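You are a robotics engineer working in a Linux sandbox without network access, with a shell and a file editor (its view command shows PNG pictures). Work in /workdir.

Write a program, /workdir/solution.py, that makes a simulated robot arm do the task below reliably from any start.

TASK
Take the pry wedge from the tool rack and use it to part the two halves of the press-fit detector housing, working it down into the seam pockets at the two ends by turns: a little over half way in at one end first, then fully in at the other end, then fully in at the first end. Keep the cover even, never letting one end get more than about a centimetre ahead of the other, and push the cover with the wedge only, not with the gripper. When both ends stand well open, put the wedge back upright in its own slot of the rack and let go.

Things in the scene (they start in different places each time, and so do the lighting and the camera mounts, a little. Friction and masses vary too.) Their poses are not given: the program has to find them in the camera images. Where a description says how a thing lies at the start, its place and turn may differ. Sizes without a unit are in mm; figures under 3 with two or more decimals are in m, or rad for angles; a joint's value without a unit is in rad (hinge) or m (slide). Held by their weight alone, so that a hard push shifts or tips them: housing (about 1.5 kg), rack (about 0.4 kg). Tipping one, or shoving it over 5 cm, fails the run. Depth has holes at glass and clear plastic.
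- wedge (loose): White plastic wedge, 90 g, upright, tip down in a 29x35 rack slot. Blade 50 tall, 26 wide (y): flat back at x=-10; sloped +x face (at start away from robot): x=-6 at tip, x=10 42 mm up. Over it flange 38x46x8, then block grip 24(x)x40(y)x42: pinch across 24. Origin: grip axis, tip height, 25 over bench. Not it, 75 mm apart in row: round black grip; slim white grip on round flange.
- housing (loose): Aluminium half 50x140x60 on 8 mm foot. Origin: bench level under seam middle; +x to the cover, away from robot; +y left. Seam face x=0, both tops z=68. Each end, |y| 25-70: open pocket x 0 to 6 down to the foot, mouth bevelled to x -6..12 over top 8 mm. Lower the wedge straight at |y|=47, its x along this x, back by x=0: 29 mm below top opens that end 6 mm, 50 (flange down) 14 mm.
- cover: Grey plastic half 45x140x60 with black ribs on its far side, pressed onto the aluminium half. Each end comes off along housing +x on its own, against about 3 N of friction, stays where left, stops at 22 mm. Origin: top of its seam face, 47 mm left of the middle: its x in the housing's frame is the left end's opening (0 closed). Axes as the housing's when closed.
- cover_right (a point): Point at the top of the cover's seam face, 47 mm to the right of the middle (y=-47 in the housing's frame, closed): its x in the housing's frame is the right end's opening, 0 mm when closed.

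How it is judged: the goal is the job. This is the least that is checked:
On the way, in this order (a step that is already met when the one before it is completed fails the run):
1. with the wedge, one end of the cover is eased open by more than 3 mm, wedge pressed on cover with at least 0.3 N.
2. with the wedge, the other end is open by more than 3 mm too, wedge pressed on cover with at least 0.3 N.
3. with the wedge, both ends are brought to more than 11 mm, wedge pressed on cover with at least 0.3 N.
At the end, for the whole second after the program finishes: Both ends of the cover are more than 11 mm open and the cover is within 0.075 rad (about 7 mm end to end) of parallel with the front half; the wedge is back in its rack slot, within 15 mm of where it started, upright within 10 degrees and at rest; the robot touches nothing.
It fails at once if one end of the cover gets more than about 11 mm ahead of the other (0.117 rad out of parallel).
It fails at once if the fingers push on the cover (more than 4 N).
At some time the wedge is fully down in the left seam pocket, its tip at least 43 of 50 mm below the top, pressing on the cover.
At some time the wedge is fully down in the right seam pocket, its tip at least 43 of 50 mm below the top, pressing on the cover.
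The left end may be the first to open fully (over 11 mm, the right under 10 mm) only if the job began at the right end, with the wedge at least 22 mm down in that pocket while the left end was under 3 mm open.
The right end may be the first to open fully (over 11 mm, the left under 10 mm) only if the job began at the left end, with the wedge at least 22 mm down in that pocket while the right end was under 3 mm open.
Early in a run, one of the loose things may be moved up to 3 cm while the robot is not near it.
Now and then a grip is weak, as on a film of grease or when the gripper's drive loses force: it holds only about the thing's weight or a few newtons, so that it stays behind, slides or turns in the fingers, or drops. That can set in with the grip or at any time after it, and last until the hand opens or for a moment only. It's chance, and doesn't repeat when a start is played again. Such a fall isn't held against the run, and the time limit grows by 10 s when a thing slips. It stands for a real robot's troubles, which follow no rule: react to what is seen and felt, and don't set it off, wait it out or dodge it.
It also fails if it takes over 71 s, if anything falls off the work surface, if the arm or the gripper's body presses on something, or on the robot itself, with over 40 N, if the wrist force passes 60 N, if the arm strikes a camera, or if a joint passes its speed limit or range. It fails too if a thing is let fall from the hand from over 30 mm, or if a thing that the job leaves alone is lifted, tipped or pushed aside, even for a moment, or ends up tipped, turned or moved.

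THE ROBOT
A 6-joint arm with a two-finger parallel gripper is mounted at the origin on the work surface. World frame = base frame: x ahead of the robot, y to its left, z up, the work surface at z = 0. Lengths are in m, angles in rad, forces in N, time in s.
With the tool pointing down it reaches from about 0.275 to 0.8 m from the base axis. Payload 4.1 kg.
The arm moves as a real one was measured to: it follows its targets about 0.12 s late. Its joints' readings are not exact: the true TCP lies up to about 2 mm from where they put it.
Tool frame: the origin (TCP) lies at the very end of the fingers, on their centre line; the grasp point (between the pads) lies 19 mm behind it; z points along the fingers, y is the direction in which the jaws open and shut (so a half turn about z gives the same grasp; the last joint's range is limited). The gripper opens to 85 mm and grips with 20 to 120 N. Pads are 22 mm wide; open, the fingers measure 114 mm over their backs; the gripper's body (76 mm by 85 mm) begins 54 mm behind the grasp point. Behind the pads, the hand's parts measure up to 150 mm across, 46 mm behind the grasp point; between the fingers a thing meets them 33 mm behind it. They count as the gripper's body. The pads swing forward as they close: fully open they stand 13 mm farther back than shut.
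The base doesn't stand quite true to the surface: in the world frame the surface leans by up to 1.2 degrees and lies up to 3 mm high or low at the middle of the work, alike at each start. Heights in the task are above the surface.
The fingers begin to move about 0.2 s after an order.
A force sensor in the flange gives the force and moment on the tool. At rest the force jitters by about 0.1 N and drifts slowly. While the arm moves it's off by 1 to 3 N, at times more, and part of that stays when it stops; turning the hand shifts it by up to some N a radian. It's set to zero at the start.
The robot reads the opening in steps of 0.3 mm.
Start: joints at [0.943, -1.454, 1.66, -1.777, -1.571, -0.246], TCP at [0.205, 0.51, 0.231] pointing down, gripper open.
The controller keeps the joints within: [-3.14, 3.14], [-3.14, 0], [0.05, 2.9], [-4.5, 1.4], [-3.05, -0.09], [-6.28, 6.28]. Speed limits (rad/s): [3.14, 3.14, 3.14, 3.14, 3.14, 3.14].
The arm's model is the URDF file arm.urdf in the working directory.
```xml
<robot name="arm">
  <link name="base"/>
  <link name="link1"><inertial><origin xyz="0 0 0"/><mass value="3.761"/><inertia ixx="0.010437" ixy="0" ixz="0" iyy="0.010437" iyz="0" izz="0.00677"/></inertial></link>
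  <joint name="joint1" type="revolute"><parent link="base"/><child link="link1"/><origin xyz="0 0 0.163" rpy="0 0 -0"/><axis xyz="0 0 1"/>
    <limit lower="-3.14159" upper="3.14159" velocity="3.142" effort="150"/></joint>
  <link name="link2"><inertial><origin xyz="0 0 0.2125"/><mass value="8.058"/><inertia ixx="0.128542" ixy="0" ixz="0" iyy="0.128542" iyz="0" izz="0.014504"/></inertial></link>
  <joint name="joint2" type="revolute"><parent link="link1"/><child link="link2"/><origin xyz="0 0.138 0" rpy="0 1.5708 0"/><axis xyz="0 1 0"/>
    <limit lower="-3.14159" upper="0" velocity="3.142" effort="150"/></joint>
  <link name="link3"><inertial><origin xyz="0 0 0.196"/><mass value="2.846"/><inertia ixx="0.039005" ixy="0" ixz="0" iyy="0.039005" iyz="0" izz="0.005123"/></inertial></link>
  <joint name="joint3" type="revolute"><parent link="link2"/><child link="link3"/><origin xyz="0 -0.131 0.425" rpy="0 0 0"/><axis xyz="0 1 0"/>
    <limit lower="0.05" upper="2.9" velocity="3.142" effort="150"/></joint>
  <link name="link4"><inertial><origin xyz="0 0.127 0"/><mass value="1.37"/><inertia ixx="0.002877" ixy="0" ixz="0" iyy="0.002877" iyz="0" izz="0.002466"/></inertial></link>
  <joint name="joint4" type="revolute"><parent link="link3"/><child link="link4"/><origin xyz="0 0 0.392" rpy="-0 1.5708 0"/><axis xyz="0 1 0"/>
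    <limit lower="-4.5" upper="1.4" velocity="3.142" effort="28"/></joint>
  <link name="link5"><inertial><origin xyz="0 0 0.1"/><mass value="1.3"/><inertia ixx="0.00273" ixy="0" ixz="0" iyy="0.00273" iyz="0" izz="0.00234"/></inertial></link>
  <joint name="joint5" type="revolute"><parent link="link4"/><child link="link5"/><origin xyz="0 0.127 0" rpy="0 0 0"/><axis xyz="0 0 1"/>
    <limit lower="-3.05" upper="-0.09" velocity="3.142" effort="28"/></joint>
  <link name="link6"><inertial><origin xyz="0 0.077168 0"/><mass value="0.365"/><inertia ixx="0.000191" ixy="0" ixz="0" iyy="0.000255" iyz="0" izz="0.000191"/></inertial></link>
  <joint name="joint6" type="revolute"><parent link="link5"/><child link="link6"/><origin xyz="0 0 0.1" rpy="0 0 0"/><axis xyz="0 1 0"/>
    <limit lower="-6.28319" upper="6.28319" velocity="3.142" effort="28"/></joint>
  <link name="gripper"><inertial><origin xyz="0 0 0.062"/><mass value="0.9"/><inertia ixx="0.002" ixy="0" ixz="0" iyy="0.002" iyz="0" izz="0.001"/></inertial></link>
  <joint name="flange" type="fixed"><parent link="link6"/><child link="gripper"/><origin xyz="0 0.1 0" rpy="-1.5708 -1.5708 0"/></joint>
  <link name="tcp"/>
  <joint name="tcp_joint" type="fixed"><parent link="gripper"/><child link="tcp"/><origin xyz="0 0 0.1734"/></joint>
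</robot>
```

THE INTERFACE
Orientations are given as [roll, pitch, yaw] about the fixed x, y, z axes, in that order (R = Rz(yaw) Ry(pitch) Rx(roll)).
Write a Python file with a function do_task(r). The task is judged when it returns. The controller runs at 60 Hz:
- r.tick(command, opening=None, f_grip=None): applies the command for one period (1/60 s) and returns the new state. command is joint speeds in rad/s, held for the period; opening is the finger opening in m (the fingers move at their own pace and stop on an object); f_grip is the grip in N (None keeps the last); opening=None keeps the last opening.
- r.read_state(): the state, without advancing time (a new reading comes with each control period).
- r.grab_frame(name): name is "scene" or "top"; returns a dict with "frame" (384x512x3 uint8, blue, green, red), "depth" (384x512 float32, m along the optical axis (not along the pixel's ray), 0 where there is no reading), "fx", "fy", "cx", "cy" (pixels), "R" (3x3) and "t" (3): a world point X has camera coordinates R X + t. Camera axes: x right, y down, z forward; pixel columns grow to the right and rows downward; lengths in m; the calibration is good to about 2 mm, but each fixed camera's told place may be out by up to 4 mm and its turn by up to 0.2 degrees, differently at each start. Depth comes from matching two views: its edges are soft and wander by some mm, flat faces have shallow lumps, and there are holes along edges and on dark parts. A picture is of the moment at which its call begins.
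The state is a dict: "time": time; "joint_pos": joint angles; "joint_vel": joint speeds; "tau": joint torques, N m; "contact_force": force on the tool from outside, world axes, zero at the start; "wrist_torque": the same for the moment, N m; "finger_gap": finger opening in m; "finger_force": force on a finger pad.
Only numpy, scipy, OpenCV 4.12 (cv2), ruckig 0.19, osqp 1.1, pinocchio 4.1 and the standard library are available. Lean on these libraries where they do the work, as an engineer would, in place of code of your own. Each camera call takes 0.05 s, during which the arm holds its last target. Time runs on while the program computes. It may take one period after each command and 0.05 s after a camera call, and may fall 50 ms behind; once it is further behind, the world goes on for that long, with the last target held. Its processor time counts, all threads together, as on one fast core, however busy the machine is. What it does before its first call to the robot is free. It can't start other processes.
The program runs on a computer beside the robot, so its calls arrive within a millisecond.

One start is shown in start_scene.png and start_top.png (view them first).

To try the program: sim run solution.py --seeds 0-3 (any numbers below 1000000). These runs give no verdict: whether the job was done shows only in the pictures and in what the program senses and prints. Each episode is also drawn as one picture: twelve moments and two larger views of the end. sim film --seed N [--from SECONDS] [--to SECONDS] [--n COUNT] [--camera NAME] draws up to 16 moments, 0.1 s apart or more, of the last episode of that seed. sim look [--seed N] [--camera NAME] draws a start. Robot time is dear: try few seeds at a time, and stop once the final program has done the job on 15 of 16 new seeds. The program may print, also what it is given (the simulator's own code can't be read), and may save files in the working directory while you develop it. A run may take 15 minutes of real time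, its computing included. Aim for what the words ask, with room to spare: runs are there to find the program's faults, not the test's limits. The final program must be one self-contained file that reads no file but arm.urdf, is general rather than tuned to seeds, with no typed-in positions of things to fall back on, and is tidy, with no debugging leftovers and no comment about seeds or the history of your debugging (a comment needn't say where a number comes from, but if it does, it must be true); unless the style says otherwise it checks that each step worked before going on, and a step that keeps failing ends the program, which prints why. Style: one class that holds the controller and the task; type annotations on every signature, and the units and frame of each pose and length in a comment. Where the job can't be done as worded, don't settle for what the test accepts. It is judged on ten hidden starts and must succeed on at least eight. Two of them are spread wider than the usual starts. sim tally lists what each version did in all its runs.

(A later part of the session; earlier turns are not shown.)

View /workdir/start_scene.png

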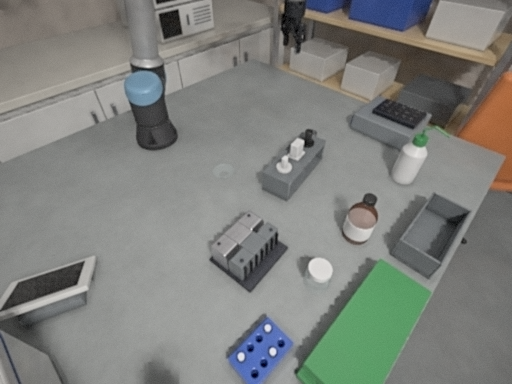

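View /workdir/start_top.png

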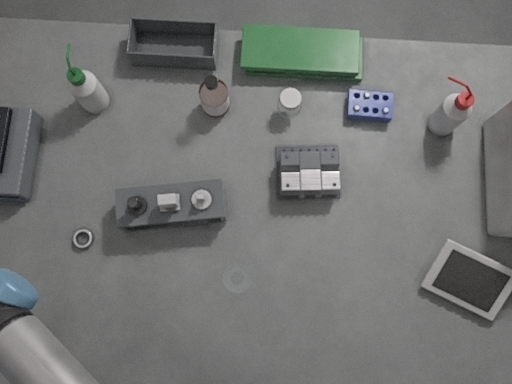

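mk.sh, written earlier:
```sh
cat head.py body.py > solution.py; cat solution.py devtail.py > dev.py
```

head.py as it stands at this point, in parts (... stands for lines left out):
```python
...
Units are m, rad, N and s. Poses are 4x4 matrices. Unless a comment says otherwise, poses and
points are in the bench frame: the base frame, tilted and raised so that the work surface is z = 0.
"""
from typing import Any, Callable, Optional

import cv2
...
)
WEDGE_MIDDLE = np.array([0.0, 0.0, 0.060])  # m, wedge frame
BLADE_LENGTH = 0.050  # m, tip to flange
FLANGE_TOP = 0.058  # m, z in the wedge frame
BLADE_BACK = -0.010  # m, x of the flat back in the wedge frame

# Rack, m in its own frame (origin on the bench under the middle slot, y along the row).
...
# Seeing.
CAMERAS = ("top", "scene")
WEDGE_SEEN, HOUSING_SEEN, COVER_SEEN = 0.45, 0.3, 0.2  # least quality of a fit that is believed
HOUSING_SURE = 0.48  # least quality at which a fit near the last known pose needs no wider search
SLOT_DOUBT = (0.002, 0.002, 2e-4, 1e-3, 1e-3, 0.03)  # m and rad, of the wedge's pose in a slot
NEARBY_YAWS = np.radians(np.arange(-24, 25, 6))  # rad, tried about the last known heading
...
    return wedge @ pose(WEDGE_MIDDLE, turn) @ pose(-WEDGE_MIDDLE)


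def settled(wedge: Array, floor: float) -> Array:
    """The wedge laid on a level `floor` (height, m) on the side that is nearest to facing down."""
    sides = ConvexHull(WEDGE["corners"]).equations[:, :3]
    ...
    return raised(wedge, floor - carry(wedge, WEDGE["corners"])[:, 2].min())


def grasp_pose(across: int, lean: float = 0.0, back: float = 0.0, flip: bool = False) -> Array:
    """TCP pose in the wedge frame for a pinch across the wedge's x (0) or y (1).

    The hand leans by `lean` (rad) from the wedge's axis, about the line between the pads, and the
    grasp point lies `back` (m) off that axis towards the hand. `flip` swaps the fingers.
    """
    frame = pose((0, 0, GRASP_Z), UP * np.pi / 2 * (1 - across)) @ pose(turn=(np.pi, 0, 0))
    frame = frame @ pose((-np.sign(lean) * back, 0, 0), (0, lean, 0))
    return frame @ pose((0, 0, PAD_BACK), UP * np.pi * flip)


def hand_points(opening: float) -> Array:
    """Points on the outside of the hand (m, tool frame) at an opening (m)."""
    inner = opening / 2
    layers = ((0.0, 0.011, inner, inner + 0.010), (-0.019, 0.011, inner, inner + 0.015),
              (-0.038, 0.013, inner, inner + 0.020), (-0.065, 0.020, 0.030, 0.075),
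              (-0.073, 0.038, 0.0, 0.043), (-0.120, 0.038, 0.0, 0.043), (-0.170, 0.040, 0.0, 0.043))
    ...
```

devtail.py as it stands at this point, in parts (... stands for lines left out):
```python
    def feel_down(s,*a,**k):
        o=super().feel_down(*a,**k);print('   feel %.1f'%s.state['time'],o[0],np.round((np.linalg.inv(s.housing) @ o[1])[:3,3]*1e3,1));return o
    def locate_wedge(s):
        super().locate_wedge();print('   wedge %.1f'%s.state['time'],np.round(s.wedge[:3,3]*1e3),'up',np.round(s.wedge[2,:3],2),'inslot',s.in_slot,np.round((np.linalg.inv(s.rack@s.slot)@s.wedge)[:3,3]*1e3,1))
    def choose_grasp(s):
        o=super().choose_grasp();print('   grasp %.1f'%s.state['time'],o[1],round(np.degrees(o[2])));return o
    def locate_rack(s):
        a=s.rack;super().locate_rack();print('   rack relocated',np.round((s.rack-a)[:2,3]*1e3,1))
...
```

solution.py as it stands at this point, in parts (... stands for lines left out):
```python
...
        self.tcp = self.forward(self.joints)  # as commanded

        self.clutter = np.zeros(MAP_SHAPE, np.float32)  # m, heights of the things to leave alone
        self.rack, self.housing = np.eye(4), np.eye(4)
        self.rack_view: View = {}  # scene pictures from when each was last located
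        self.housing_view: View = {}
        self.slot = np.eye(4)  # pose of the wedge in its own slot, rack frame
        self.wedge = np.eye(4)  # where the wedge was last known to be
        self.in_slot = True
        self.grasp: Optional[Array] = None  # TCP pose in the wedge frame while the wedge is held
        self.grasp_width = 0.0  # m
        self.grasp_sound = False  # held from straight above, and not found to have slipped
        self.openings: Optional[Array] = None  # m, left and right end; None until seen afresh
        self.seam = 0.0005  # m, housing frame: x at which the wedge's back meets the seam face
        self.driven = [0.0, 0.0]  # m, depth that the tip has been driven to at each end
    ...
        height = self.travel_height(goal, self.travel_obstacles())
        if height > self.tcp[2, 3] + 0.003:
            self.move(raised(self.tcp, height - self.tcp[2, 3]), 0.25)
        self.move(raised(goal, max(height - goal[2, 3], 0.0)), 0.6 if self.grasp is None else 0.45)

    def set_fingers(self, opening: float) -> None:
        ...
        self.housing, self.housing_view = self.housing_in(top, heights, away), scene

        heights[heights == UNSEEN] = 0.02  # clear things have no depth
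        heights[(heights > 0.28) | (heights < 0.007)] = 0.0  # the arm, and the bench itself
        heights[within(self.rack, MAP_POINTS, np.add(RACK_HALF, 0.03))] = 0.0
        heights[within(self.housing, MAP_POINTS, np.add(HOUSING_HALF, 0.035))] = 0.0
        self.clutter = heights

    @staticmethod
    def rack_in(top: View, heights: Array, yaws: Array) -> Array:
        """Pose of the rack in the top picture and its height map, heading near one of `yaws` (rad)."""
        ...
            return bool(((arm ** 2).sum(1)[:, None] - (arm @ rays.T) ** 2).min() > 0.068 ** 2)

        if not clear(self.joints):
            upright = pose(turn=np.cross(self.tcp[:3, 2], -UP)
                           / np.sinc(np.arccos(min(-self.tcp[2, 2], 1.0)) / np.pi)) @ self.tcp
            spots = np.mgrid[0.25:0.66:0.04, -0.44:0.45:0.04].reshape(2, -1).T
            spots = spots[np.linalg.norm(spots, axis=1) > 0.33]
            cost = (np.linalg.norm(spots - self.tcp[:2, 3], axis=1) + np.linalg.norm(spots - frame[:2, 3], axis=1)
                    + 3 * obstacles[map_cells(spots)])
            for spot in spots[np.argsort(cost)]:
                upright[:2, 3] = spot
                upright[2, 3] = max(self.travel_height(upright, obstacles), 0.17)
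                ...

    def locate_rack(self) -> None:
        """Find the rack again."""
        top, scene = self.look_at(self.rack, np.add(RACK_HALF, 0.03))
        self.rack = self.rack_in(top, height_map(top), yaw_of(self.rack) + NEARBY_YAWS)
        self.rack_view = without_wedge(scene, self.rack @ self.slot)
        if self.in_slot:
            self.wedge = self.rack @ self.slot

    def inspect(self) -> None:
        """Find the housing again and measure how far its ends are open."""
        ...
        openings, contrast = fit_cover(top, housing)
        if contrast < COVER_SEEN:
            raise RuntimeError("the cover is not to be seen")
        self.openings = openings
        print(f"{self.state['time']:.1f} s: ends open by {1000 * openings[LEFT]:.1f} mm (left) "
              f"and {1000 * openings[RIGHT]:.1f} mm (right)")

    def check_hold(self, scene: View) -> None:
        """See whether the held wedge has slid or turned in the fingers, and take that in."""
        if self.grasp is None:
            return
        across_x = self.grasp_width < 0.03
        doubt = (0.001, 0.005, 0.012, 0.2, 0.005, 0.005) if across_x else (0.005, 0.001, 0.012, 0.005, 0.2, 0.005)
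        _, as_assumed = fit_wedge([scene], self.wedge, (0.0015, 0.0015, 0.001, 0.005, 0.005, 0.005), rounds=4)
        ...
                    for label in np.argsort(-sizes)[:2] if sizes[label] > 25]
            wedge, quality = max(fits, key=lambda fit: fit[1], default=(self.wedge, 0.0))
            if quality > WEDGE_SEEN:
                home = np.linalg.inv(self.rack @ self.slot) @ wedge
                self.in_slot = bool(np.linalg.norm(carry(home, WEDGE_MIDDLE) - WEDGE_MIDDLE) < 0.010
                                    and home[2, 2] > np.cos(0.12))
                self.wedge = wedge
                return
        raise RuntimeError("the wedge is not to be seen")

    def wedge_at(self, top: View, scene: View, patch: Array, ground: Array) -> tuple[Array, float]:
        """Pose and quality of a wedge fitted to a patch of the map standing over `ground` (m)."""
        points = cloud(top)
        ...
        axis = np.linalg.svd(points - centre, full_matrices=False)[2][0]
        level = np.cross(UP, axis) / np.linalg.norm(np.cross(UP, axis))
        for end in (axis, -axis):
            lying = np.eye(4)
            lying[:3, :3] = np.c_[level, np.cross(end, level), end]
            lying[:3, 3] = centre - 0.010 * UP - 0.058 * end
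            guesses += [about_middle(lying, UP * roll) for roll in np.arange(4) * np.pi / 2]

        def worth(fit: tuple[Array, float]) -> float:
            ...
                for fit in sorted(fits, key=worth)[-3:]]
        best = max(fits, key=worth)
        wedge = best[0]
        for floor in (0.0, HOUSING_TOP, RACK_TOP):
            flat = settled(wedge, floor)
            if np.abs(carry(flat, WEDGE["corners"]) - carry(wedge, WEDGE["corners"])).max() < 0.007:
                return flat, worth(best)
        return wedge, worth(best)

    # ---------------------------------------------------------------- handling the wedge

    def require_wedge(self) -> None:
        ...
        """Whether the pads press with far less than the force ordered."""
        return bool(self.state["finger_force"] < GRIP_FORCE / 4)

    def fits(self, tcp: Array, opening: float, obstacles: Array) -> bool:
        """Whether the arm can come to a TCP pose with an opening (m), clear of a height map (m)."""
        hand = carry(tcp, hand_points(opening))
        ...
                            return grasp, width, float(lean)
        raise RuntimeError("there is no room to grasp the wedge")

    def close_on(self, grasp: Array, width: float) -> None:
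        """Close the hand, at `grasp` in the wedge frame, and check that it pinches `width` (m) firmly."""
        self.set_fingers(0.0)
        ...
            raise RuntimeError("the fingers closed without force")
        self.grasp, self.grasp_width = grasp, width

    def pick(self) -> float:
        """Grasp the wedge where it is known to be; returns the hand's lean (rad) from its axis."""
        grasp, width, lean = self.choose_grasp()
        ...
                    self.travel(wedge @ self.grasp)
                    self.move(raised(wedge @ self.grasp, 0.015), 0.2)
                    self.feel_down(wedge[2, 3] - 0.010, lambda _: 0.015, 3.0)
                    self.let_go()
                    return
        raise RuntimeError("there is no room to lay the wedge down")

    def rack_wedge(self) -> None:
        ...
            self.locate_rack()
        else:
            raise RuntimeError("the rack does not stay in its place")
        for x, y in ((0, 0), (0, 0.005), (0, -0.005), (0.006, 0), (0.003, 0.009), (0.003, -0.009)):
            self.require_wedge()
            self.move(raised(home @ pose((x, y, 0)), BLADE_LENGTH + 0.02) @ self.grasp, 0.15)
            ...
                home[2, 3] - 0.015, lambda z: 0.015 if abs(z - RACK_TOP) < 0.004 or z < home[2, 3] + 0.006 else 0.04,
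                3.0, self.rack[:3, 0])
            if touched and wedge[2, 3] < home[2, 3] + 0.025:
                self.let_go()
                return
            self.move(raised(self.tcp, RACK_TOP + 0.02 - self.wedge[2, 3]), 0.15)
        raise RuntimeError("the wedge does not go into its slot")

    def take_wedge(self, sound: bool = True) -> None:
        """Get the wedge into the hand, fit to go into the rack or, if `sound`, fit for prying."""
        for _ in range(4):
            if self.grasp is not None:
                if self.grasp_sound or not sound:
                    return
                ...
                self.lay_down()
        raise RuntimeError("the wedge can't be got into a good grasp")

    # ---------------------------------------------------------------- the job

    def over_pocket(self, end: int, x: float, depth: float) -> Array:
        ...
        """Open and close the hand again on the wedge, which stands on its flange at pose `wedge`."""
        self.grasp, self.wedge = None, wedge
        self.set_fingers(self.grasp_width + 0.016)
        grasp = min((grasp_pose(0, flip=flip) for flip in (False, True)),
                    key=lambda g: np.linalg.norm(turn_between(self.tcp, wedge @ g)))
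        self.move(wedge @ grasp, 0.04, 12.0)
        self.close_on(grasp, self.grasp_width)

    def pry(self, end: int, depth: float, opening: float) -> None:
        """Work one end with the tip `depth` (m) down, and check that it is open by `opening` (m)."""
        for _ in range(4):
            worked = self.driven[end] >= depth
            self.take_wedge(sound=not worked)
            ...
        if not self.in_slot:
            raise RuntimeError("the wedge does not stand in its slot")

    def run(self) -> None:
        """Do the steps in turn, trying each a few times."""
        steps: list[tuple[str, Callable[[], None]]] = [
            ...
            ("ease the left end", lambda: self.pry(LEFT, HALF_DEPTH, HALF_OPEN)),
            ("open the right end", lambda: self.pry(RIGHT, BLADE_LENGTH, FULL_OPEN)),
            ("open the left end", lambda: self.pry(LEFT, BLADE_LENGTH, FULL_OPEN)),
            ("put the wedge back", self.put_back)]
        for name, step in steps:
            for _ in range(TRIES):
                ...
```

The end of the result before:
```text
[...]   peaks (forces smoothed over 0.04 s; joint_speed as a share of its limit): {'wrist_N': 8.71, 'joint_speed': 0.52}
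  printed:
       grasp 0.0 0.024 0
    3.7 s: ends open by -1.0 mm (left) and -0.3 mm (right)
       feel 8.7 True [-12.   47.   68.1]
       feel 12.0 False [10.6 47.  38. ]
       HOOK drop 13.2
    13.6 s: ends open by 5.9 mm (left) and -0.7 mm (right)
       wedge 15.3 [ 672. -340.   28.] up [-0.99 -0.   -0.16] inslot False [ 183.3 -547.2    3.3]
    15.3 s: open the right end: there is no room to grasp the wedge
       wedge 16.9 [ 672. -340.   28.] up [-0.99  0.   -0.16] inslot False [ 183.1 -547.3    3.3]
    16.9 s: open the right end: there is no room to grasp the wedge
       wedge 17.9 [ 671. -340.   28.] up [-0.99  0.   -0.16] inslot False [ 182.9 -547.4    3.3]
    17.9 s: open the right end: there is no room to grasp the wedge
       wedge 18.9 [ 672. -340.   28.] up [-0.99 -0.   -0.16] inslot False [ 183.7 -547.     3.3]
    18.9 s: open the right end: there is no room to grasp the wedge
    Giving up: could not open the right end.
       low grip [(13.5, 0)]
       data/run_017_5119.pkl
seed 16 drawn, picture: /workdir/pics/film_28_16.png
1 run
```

```bash
cd /workdir; cat > t9.py <<'E'
import sys,pickle,glob,numpy as np,cv2
import solution as S
def crop(view,T,draw=True,hw=32,Z=230):
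    c=S.project(view,S.carry(T,S.WEDGE_MIDDLE))[0];k=Z/(2*hw)
    im=cv2.cvtColor(cv2.warpAffine(view['grey'],np.array([[k,0,Z/2-k*c[0]],[0,k,Z/2-k*c[1]]]),(Z,Z),flags=2).clip(0,255).astype(np.uint8),8)
    if draw:
        e=S.WEDGE['edges'][:,:3];e=e[~S.hidden(e,S.carry(np.linalg.inv(T),S.eye(view)))]
        for p in (S.project(view,S.carry(T,e))[0]-c)*k+Z/2: cv2.circle(im,tuple(int(round(a)) for a in p),1,(0,0,255),-1)
    return im
def load(n):
    d=pickle.load(open(glob.glob(f'data/run_{n}*')[0],'rb'))
    class R:
        def read_state(s):return d['state']
    a=S.HousingOpener(R());a.__dict__.update(d);return a
if __name__=='__main__':
  cols=[]
  for n,ts in(('015',(10.5,23.1,44.4)),('014',(16.7,28.3)),('016',(8,19.4)),('017',(15.3,))):
    a=load(n)
    for t in ts:
        i=int(np.argmin([abs(p[0]-t) for p in a.pics]));p=a.pics[i];a.wedge,a.housing,a.rack=p[3],p[5],p[6]
        if p[4] is None:
            a.look_at=lambda *k:p[1];a.locate_wedge()
        W=a.wedge;V=list(p[1]) if p[4] is None else [p[1][1]]
        print(n,t,[round(S.fit_wedge(V,w,(.002,.002,.002,.03,.03,.03))[1],3) for w in(W,S.about_middle(W,S.UP*np.pi))],[[round(S.fit_wedge([v],w,(.003,.003,.003,.03,.03,.03))[1],3) for w in(W,S.about_middle(W,S.UP*np.pi))] for v in V])
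        cols.append(np.vstack([crop(v,W,dr) for v in p[1] for dr in(1,0)]))
  cv2.imwrite('W.png',np.hstack(cols))
  a=load('017');o=a.obstacles();im=cv2.applyColorMap((o/.15*255).clip(0,255).astype(np.uint8),cv2.COLORMAP_TURBO);im[S.map_cells(S.carry(a.wedge,S.WEDGE['edges'][:,:3]))]=255
  cv2.imwrite('H.png',np.hstack([cv2.resize(im[::-1,::-1],(1152,768),interpolation=0),cv2.resize(cv2.cvtColor(a.pics[-1][1][0]['grey'].astype(np.uint8),8),(1024,768))]))
E
OMP_NUM_THREADS=1 python3 t9.py
```

View /workdir/W.png

View /workdir/H.png

```text
015 10.5 [0.61, 0.528] [[0.668, 0.561], [0.612, 0.54]]
015 23.1 [0.624, 0.542] [[0.676, 0.566], [0.635, 0.567]]
015 44.4 [0.482, 0.53] [[0.491, 0.533]]
014 16.7 [0.561, 0.515] [[0.636, 0.535], [0.649, 0.572]]
014 28.3 [0.533, 0.478] [[0.619, 0.535], [0.641, 0.558]]
016 8 [0.593, 0.518] [[0.638, 0.573], [0.557, 0.494]]
016 19.4 [0.598, 0.543] [[0.634, 0.56], [0.59, 0.544]]
017 15.3 [0.673, 0.616] [[0.644, 0.569], [0.729, 0.705]]
```

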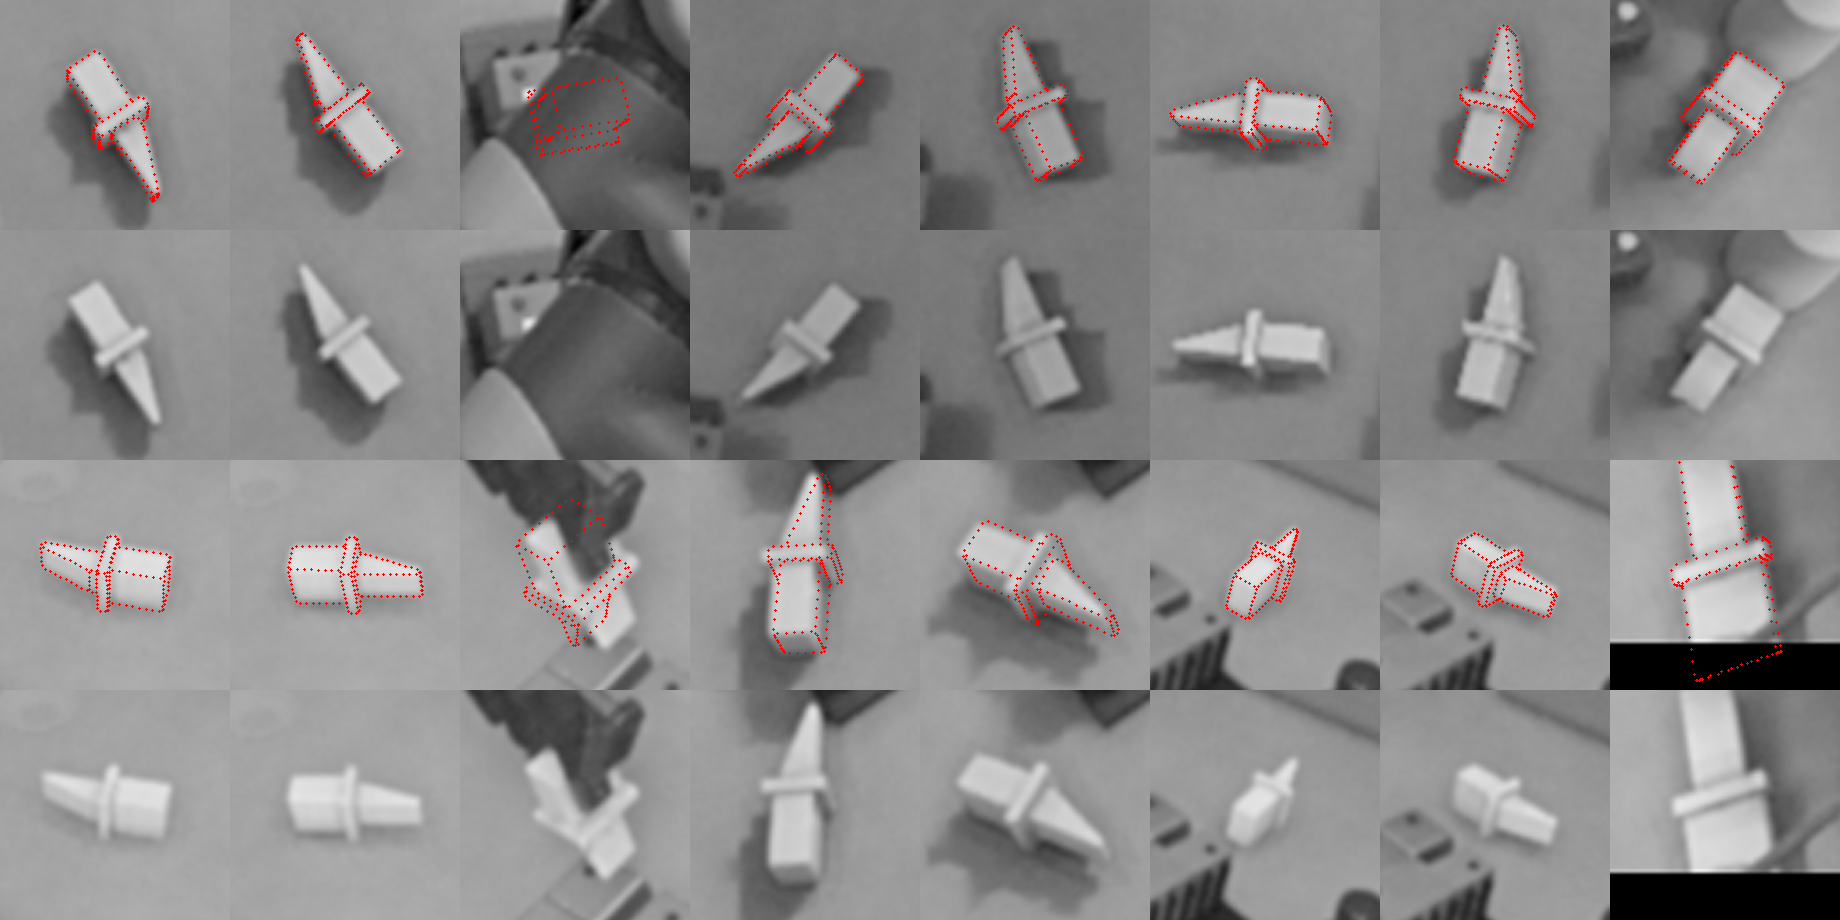

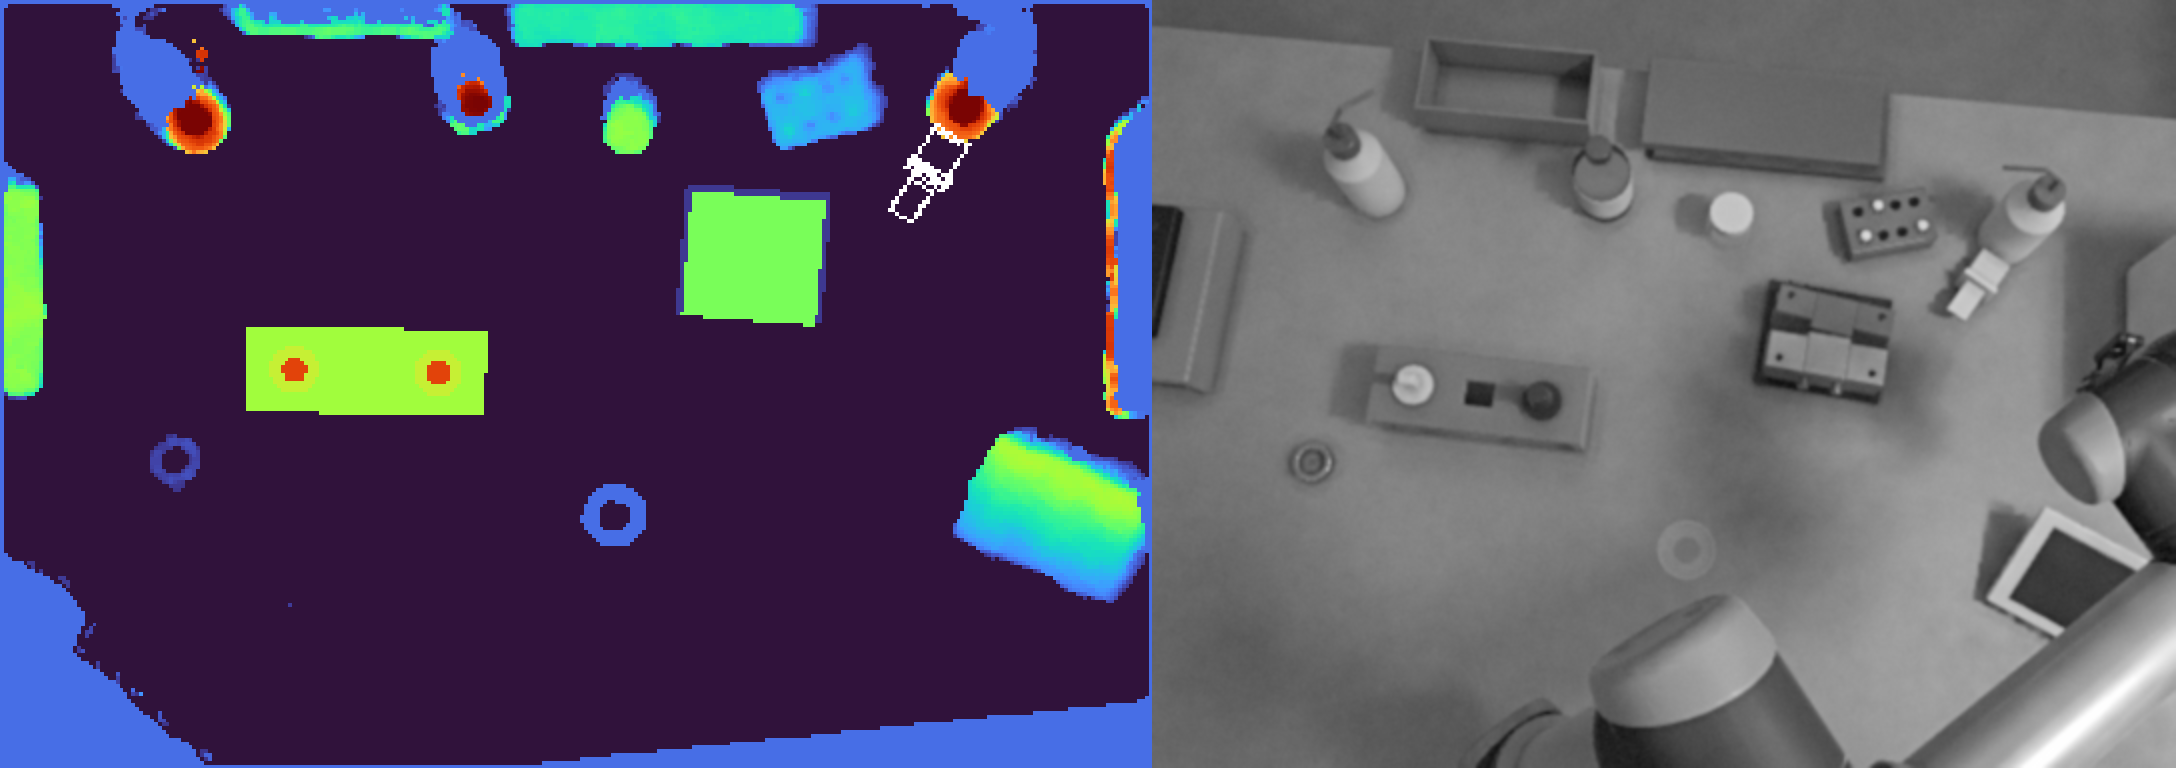

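```bash
cd /workdir; python3 - <<'E'
s=open('head.py').read()
old=s[s.index("def settled("):s.index("def grasp_pose")]
s=s.replace(old,'''def aligning(direction: Array, goal: Array) -> Array:
    """Rotation vector (rad) of the least turn from one unit vector to another."""
    return np.cross(direction, goal) / np.sinc(np.arccos(min(direction @ goal, 1.0)) / np.pi)


def lying(wedge: Array, floor: float) -> Array:
    """The wedge laid on a level `floor` (height, m), on flange and grip, on the side nearest to down."""
    sides = ConvexHull(WEDGE["corners"]).equations[:, :3]
    sides = sides[(sides[:, 2] > 0.01) & (sides[:, 2] < 0.5)]
    down = -wedge[2, :3]
    wedge = about_middle(wedge, aligning(sides[np.argmax(sides @ down)], down))
    return raised(wedge, floor - carry(wedge, WEDGE["corners"])[:, 2].min())


def settled(wedge: Array) -> Array:
    """The pose of rest, lying or standing on its flange, that a fitted pose is near; else that pose."""
    upright = about_middle(wedge, aligning(UP, wedge[2, :3]))
    rests = [lying(wedge, floor) for floor in (0.0, HOUSING_TOP, RACK_TOP)]
    rests += [raised(upright, top - BLADE_LENGTH - upright[2, 3]) for top in (HOUSING_TOP, RACK_TOP)]
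    shifts = [np.linalg.norm(carry(rest - wedge, WEDGE["corners"]), axis=1).max() for rest in rests]
    return rests[np.argmin(shifts)] if min(shifts) < 0.008 else wedge


''')
s=s.replace("def grasp_pose(across: int, lean: float = 0.0, back: float = 0.0, flip: bool = False) -> Array:","def grasp_pose(across: int, flip: bool, lean: float = 0.0, back: float = 0.0, height: float = GRASP_Z) -> Array:")
s=s.replace('''    The hand leans by `lean` (rad) from the wedge's axis, about the line between the pads, and the
    grasp point lies `back` (m) off that axis towards the hand. `flip` swaps the fingers.''','''    `flip` swaps the fingers. The hand leans by `lean` (rad) from the wedge's axis, about the line between
    the pads. The grasp point lies `height` (m) up that axis and `back` (m) off it, towards the hand.''')
s=s.replace("frame = pose((0, 0, GRASP_Z), UP","frame = pose((0, 0, height), UP")
old=s[s.index("    layers = ((0.0"):]
s=s.replace(old,'''    layers = np.array([  # distance behind the TCP, half size in x, least and most |y|
        (0.0, 0.011, inner, inner + 0.010), (0.038, 0.013, inner, inner + 0.020), (0.065, 0.020, 0.030, 0.075),
        (0.073, 0.038, 0.0, 0.043), (0.121, 0.038, 0.0, 0.043), (0.170, 0.040, 0.0, 0.043)])
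    layers = np.concatenate([np.linspace(a, b, 4) for a, b in zip(layers, layers[1:])])
    return np.array([(sx * x, sy * y, -behind) for behind, x, near, far in layers
                     for y in (near, (near + far) / 2, far) for sx in (-1, 0, 1) for sy in (-1, 1)])


''')
s=s.replace("from typing import Any, Callable, Optional","from functools import cache\nfrom typing import Any, Callable, Optional").replace("def hand_points","@cache\ndef hand_points")
s=s.replace("FLANGE_TOP = 0.058  # m, z in the wedge frame\n","FLANGE_Z = 0.054  # m, middle of the flange in the wedge frame\nGRIP_WIDTHS, FLANGE_WIDTHS = (0.024, 0.040), (0.038, 0.046)  # m, across x and y\n")
open('head.py','w').write(s)

s=open('body.py').read()
s=s.replace("        self.in_slot = True\n","        self.located = True  # the wedge was seen at rest there, and has not been touched since\n")
s=s.replace("        self.openings: Optional","        self.closed: Optional[Array] = None  # m, what the two ends measured while closed\n        self.openings: Optional")
s=s.replace("        self.openings = openings\n","        if untouched and self.closed is None:\n            self.closed = openings.clip(-0.001, 0.001)\n        self.openings = openings - self.closed\n")
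s=s.replace("{1000 * openings[LEFT]","{1000 * self.openings[LEFT]").replace("{1000 * openings[RIGHT]","{1000 * self.openings[RIGHT]")
s=s.replace('''        heights[(heights > 0.28) | (heights < 0.007)] = 0.0  # the arm, and the bench itself
''','''        heights[heights < 0.007] = 0.0
        for point in self.arm_points(self.joints):
            heights[within(pose(point), MAP_POINTS, (0.1, 0.1))] = 0.0
''')
s=s.replace('''            upright = pose(turn=np.cross(self.tcp[:3, 2], -UP)
                           / np.sinc(np.arccos(min(-self.tcp[2, 2], 1.0)) / np.pi)) @ self.tcp
            spots = np.mgrid[0.25:0.66:0.04, -0.44:0.45:0.04].reshape(2, -1).T
''','''            upright = pose(turn=aligning(self.tcp[:3, 2], -UP)) @ self.tcp
            spots = np.mgrid[0.25:0.62:0.03, -0.42:0.43:0.03].reshape(2, -1).T
''')
s=s.replace('''                    + 3 * obstacles[map_cells(spots)])
''','''                    + 3 * obstacles[map_cells(spots)] + 3 * np.maximum(0.25 - self.elbow_room[map_cells(spots)], 0))
''')
s=s.replace("        self.clutter = heights\n","        self.clutter = heights\n        self.elbow_room = ndimage.distance_transform_edt(heights < 0.03) * MAP_CELL\n")
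s=s.replace("        self.rack, self.housing = np.eye","        self.elbow_room = np.zeros(MAP_SHAPE)  # m, distance to the nearest tall one of them\n        self.rack, self.housing = np.eye")
s=s.replace('''        top, scene = self.look_at(self.rack, np.add(RACK_HALF, 0.03))
''','''        top, scene = self.look_at(self.rack, np.add(RACK_HALF, 0.03))
        before = self.rack if self.in_slot() else None
''').replace('''        if self.in_slot:
            self.wedge = self.rack @ self.slot
''','''        if before is not None:
            self.wedge = self.rack @ np.linalg.inv(before) @ self.wedge
''')
s=s.replace('''                home = np.linalg.inv(self.rack @ self.slot) @ wedge
                self.in_slot = bool(np.linalg.norm(carry(home, WEDGE_MIDDLE) - WEDGE_MIDDLE) < 0.010
                                    and home[2, 2] > np.cos(0.12))
                self.wedge = wedge
                return
''','''                self.wedge, self.located = wedge, True
                return
''')
s=s.replace('''    def wedge_at(self''','''    def in_slot(self) -> bool:
        """Whether the wedge was seen standing upright in its own slot."""
        home = np.linalg.inv(self.rack @ self.slot) @ self.wedge
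        return bool(self.located and home[2, 2] > np.cos(0.1)
                    and np.linalg.norm(carry(home, WEDGE_MIDDLE) - WEDGE_MIDDLE) < 0.010)

    def wedge_at(self''')
s=s.replace('''            lying = np.eye(4)
            lying[:3, :3] = np.c_[level, np.cross(end, level), end]
            lying[:3, 3] = centre - 0.010 * UP - 0.058 * end
            guesses += [about_middle(lying, UP * roll)''','''            guess = pose(centre - 0.010 * UP - WEDGE_MIDDLE[2] * end)
            guess[:3, :3] = np.c_[level, np.cross(end, level), end]
            guesses += [about_middle(guess, UP * roll)''')
old=s[s.index("        for floor in (0.0, HOUSING_TOP"):s.index("    # ---------------------------------------------------------------- handling")]
s=s.replace(old,'''        if wedge[2, 2] > 0.7 and wedge[:3, 0] @ self.wedge[:3, 0] < 0:
            wedge = about_middle(wedge, UP * np.pi)  # its head looks alike from both sides
        return settled(wedge), worth(best)

''')
s=s.replace("across_x = self.grasp_width < 0.03","across_x = abs(self.grasp[0, 1]) > 0.7")
old=s[s.index("    def fits(self"):s.index("    def close_on")]
s=s.replace(old,'''    def room_maps(self) -> tuple[Array, Array]:
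        """Height maps (m) that the hand's outside and the wrist's middle have to stay above."""
        obstacles = self.obstacles()
        return widen(obstacles, 0.004) + 0.003, widen(obstacles, 0.05) + 0.085

    def fits(self, tcp: Array, width: float, maps: tuple[Array, Array]) -> bool:
        """Whether the arm can come down to a TCP pose, open for a `width` (m), clear of `room_maps`."""
        hand = carry(tcp, hand_points(width + FINGER_ROOM))
        if tcp[2, 2] > 0.05 or (hand[:, 2] < maps[0][map_cells(hand)]).any():
            return False
        above = self.joint_path(raised(tcp, 0.12), self.joints)
        path = None if above is None else self.joint_path(tcp, above[-1], 3)
        if path is None:
            return False
        arm = self.arm_points(path[-1])
        wrist, upper_arm = arm[-32:-4], arm[:8]
        return bool((wrist[:, 2] > maps[1][map_cells(wrist)]).all() and path[:, 2].max() < 2.65
                    and min(above[:, 2].min(), path[:, 2].min()) > 0.4
                    and np.linalg.norm(wrist[:, :2], axis=1).min() > 0.22
                    and np.linalg.norm(wrist[:, None] - upper_arm, axis=-1).min() > 0.15)

    def home_for(self, grasp: Array, width: float, maps: tuple[Array, Array]) -> Optional[Array]:
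        """Pose in its slot, as at the start or else turned round, that the wedge can be put to by a grasp."""
        homes = [self.rack @ self.slot @ pose(turn=UP * yaw) for yaw in (0.0, np.pi)]
        if grasp[2, 2] < -0.95:
            return homes[0]
        return next((home for home in homes if width in GRIP_WIDTHS and self.fits(home @ grasp, width, maps)), None)

    def nearest_first(self, wedge: Array, grasps: list[Array]) -> list[Array]:
        """Grasps of a wedge pose, sorted by how far the hand has to turn for them."""
        return sorted(grasps, key=lambda grasp: np.linalg.norm(turn_between(self.tcp, wedge @ grasp)))

    def choose_grasp(self) -> tuple[Array, float]:
        """Grasp (TCP pose in the wedge frame) and pinched width (m) for the wedge where it is.

        It is the least leaning one that there is room for both here and at the rack, or else just here.
        """
        if self.in_slot():
            return self.nearest_first(self.wedge, [grasp_pose(0, flip) for flip in (False, True)])[0], GRIP_WIDTHS[0]
        maps, just_here = self.room_maps(), None
        holds = [(lean, GRASP_Z, GRIP_WIDTHS) for lean in (0, 20, 35, 45, 60, 75, 90)]
        holds += [(lean, FLANGE_Z, FLANGE_WIDTHS) for lean in (90, 110, 130)]
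        for (lean, height, widths), across in product(holds, (0, 1)):
            if abs(self.wedge[2, across]) > 0.6:
                continue
            for back in (0.0, 0.004, 0.008, 0.012) if lean else (0.0,):
                grasps = [grasp_pose(across, flip, np.radians(sign * lean), back, height)
                          for sign in (1, -1) for flip in (False, True)]
                for grasp in self.nearest_first(self.wedge, grasps):
                    if (self.wedge @ grasp)[2, 2] < -0.4 and self.fits(self.wedge @ grasp, widths[across], maps):
                        if self.home_for(grasp, widths[across], maps) is not None:
                            return grasp, widths[across]
                        if just_here is None or (self.wedge @ just_here[0])[2, 2] > -0.9:
                            just_here = grasp, widths[across]
        if just_here is None:
            raise RuntimeError("there is no room to grasp the wedge")
        return just_here

''')
old=s[s.index("    def pick(self)"):s.index("        for x, y in ((0, 0)")]
s=s.replace(old,'''    def pick(self) -> None:
        """Grasp the wedge where it was seen."""
        grasp, width = self.choose_grasp()
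        before = self.wedge @ grasp @ pose(-0.05 * UP)
        self.command(self.tcp, width + FINGER_ROOM)
        self.travel(before)
        if self.in_slot() and self.rack_moved(self.views()[1]):
            self.locate_rack()
            return
        self.located = False
        if self.tcp[2, 2] > -0.99:
            self.move(before, 0.25)
        self.move(self.wedge @ grasp @ pose(-0.012 * UP), 0.15, 12.0)
        self.move(self.wedge @ grasp, 0.04, 12.0)
        self.close_on(grasp, width)
        self.grasp_sound = bool(grasp[2, 2] < -0.99 and width == GRIP_WIDTHS[0] and self.wedge[2, 2] > np.cos(0.1))

    def let_go(self, wedge: Array) -> None:
        """Release the wedge, at rest at the given pose, draw the hand back and see that it stays there."""
        self.grasp, self.wedge = None, wedge
        self.set_fingers(self.grasp_width + FINGER_ROOM)
        self.move(self.tcp @ pose(-0.06 * UP), 0.25)
        seen, quality = fit_wedge(list(self.views()), wedge, (0.003, 0.003, 0.002, 0.03, 0.03, 0.03),
                                  BLADE_LENGTH if wedge[2, 2] > 0.7 else -np.inf)
        self.located = bool(quality > WEDGE_SURE and np.abs(carry(seen - wedge, WEDGE["corners"])).max() < 0.008)
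        if self.located:
            self.wedge = settled(seen)

    def lay_down(self) -> None:
        """Lay the held wedge on a free part of the bench, turned so that it can go to the rack from there."""
        maps, across = self.room_maps(), int(abs(self.grasp[1, 1]) > 0.7)
        spots = np.mgrid[0.30:0.62:0.03, -0.36:0.37:0.03, 0:1].reshape(3, -1).T
        spots = spots[widen(self.obstacles(), 0.07)[map_cells(spots)] == 0]
        underside = np.sign(self.grasp[1 - across, 2]) * np.eye(3)[1 - across]
        flat = lying(pose(turn=aligning(underside, -UP)), 0.0)
        lean = min(np.radians((35, -35)), key=lambda angle: (flat @ grasp_pose(across, False, angle))[2, 2])
        regrasps = [grasp_pose(across, flip, lean, 0.012) for flip in (False, True)]
        for spot in sorted(spots, key=lambda p: np.linalg.norm(p[:2] - self.tcp[:2, 3]))[:60]:
            for heading in np.arctan2(spot[1], spot[0]) + np.radians((-90, 90, -120, 120, -60, 60)):
                wedge = pose(turn=UP * (heading - np.arctan2(flat[1, 2], flat[0, 2]))) @ flat
                wedge[:2, 3] += (spot - carry(wedge, WEDGE_MIDDLE))[:2]
                if (any(self.fits(wedge @ grasp, GRIP_WIDTHS[across] + 0.01, maps) for grasp in regrasps)
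                        and self.fits(raised(wedge @ self.grasp, 0.005), self.grasp_width, maps)):
                    self.travel(wedge @ self.grasp)
                    self.move(raised(wedge @ self.grasp, 0.014), 0.25)
                    self.feel_down(wedge[2, 3] - 0.010, lambda _: 0.018, 3.0)
                    self.let_go(wedge)
                    return
        raise RuntimeError("there is no room to lay the wedge down")

    def set_down(self) -> None:
        """Put the held wedge into its slot and let go; lay it on the bench if this grasp can't do that."""
        for _ in range(2):
            self.require_wedge()
            home = self.home_for(self.grasp, self.grasp_width, self.room_maps())
            if home is None:
                self.lay_down()
                return
            self.travel(raised(home, BLADE_LENGTH + 0.02) @ self.grasp)
            scene = self.views()[1]
            if not self.rack_moved(scene):
                self.check_hold(scene)
                break
            self.locate_rack()
        else:
            raise RuntimeError("the rack does not stay in its place")
''')
s=s.replace('''                self.let_go()
                return
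            self.move(raised(self.tcp, RACK''','''                self.let_go(raised(wedge, home[2, 3] - wedge[2, 3]))
                return
            self.move(raised(self.tcp, RACK''')
old=s[s.index("    def take_wedge("):s.index("    # ---------------------------------------------------------------- the job")]
s=s.replace(old,'''    def handle_wedge(self, done: Callable[[], bool]) -> None:
        """Find, pick up and set down the wedge, as the case may be, until `done` holds."""
        for _ in range(12):
            if done():
                return
            if self.grasp is not None:
                self.set_down()
            elif self.located:
                self.pick()
            else:
                self.set_fingers(max(GRIP_WIDTHS[0] + FINGER_ROOM, self.state["finger_gap"]))
                self.locate_wedge()
                if not self.in_slot():
                    self.openings = None
        raise RuntimeError("the wedge can't be brought under control")

''')
s=s.replace('''        grasp = min((grasp_pose(0, flip=flip) for flip in (False, True)),
                    key=lambda g: np.linalg.norm(turn_between(self.tcp, wedge @ g)))
''','''        grasp = self.nearest_first(wedge, [grasp_pose(0, flip) for flip in (False, True)])[0]
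''')
old=s[s.index("        for _ in range(4):\n            worked"):s.index("    def run(self)")]
s=s.replace(old,'''        def ready() -> bool:
            return self.grasp is not None and self.grasp_sound

        for _ in range(3):
            worked = self.driven[end] >= depth
            if worked:
                self.handle_wedge(lambda: ready() or self.in_slot())
                if self.openings is None:
                    self.inspect()
                if self.openings[end] >= opening:
                    return
            self.handle_wedge(ready)
            if self.openings is None:
                self.inspect()
            self.stroke(end, min(depth + 0.002 * worked, BLADE_LENGTH))
        raise RuntimeError("the end does not open far enough")

''')
s=s.replace('("put the wedge back", self.put_back)','("put the wedge back", lambda: self.handle_wedge(self.in_slot))')
s=s.replace("0.6 if self.grasp is None else 0.45","0.6 if self.grasp is None else 0.35")
open('body.py','w').write(s)
s=open('head.py').read()
s=s.replace("from functools import cache\n","from functools import cache\nfrom itertools import product\n")
s=s.replace("HOUSING_SURE = 0.48  #","WEDGE_SURE, HOUSING_SURE = 0.5, 0.48  #").replace("TRIES = 4","TRIES = 5")
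open('head.py','w').write(s)
s=open('devtail.py').read()
s=s.replace("'inslot',s.in_slot,","'inslot',s.in_slot(),").replace("o[1],round(np.degrees(o[2]))","o[1],round(np.degrees(np.arccos(-o[0][2,2].clip(-1,1))))")
s=s.replace("    def choose_grasp","    def let_go(s,w):\n        super().let_go(w);print('   let go %.1f'%s.state['time'],s.located,s.in_slot(),np.round((s.wedge-w)[:3,3]*1e3,1),'from home',np.round((np.linalg.inv(s.rack@s.slot)@s.wedge)[:3,3]*1e3,1))\n    def choose_grasp")
open('devtail.py','w').write(s)
E
sh mk.sh; cat > t10.py <<'E'
from t9 import *
import time
np.set_printoptions(precision=3,suppress=True)
for n,t in(('015',10.5),('014',16.7),('016',8),('017',15.3),('005',16.1),('006',14.9),('015',37),('015',52.2)):
    a=load(n);i=int(np.argmin([abs(p[0]-t) for p in a.pics]));p=a.pics[i];a.wedge,a.housing,a.rack=p[3],p[5],p[6];a.grasp=None
    l=min(a.log,key=lambda l:abs(l[0]['time']-t));a.joints=np.array(l[0]['joint_pos']);a.tcp=l[1]
    a.look_at=lambda *k:p[1];t0=time.process_time();a.locate_wedge();t1=time.process_time()
    try:
        g,w=a.choose_grasp();print(n,t,a.wedge[:3,3],a.wedge[2,:3],a.wedge[:3,0],w,round(np.degrees(np.arccos(-g[2,2]))),'rackable',a.home_for(g,w,a.room_maps()) is not None,round(t1-t0,2),round(time.process_time()-t1,2))
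    except RuntimeError as e:print(n,e)
E
OMP_NUM_THREADS=1 python3 t10.py
```

```text
Traceback (most recent call last):
  File "/workdir/t10.py", line 9, in <module>
    g,w=a.choose_grasp();print(n,t,a.wedge[:3,3],a.wedge[2,:3],a.wedge[:3,0],w,round(np.degrees(np.arccos(-g[2,2]))),'rackable',a.home_for(g,w,a.room_maps()) is not None,round(t1-t0,2),round(time.process_time()-t1,2))
        ~~~~~~~~~~~~~~^^
  File "/workdir/solution.py", line 911, in choose_grasp
    if self.in_slot():
       ~~~~~~~~~~~~^^
TypeError: 'bool' object is not callable
```

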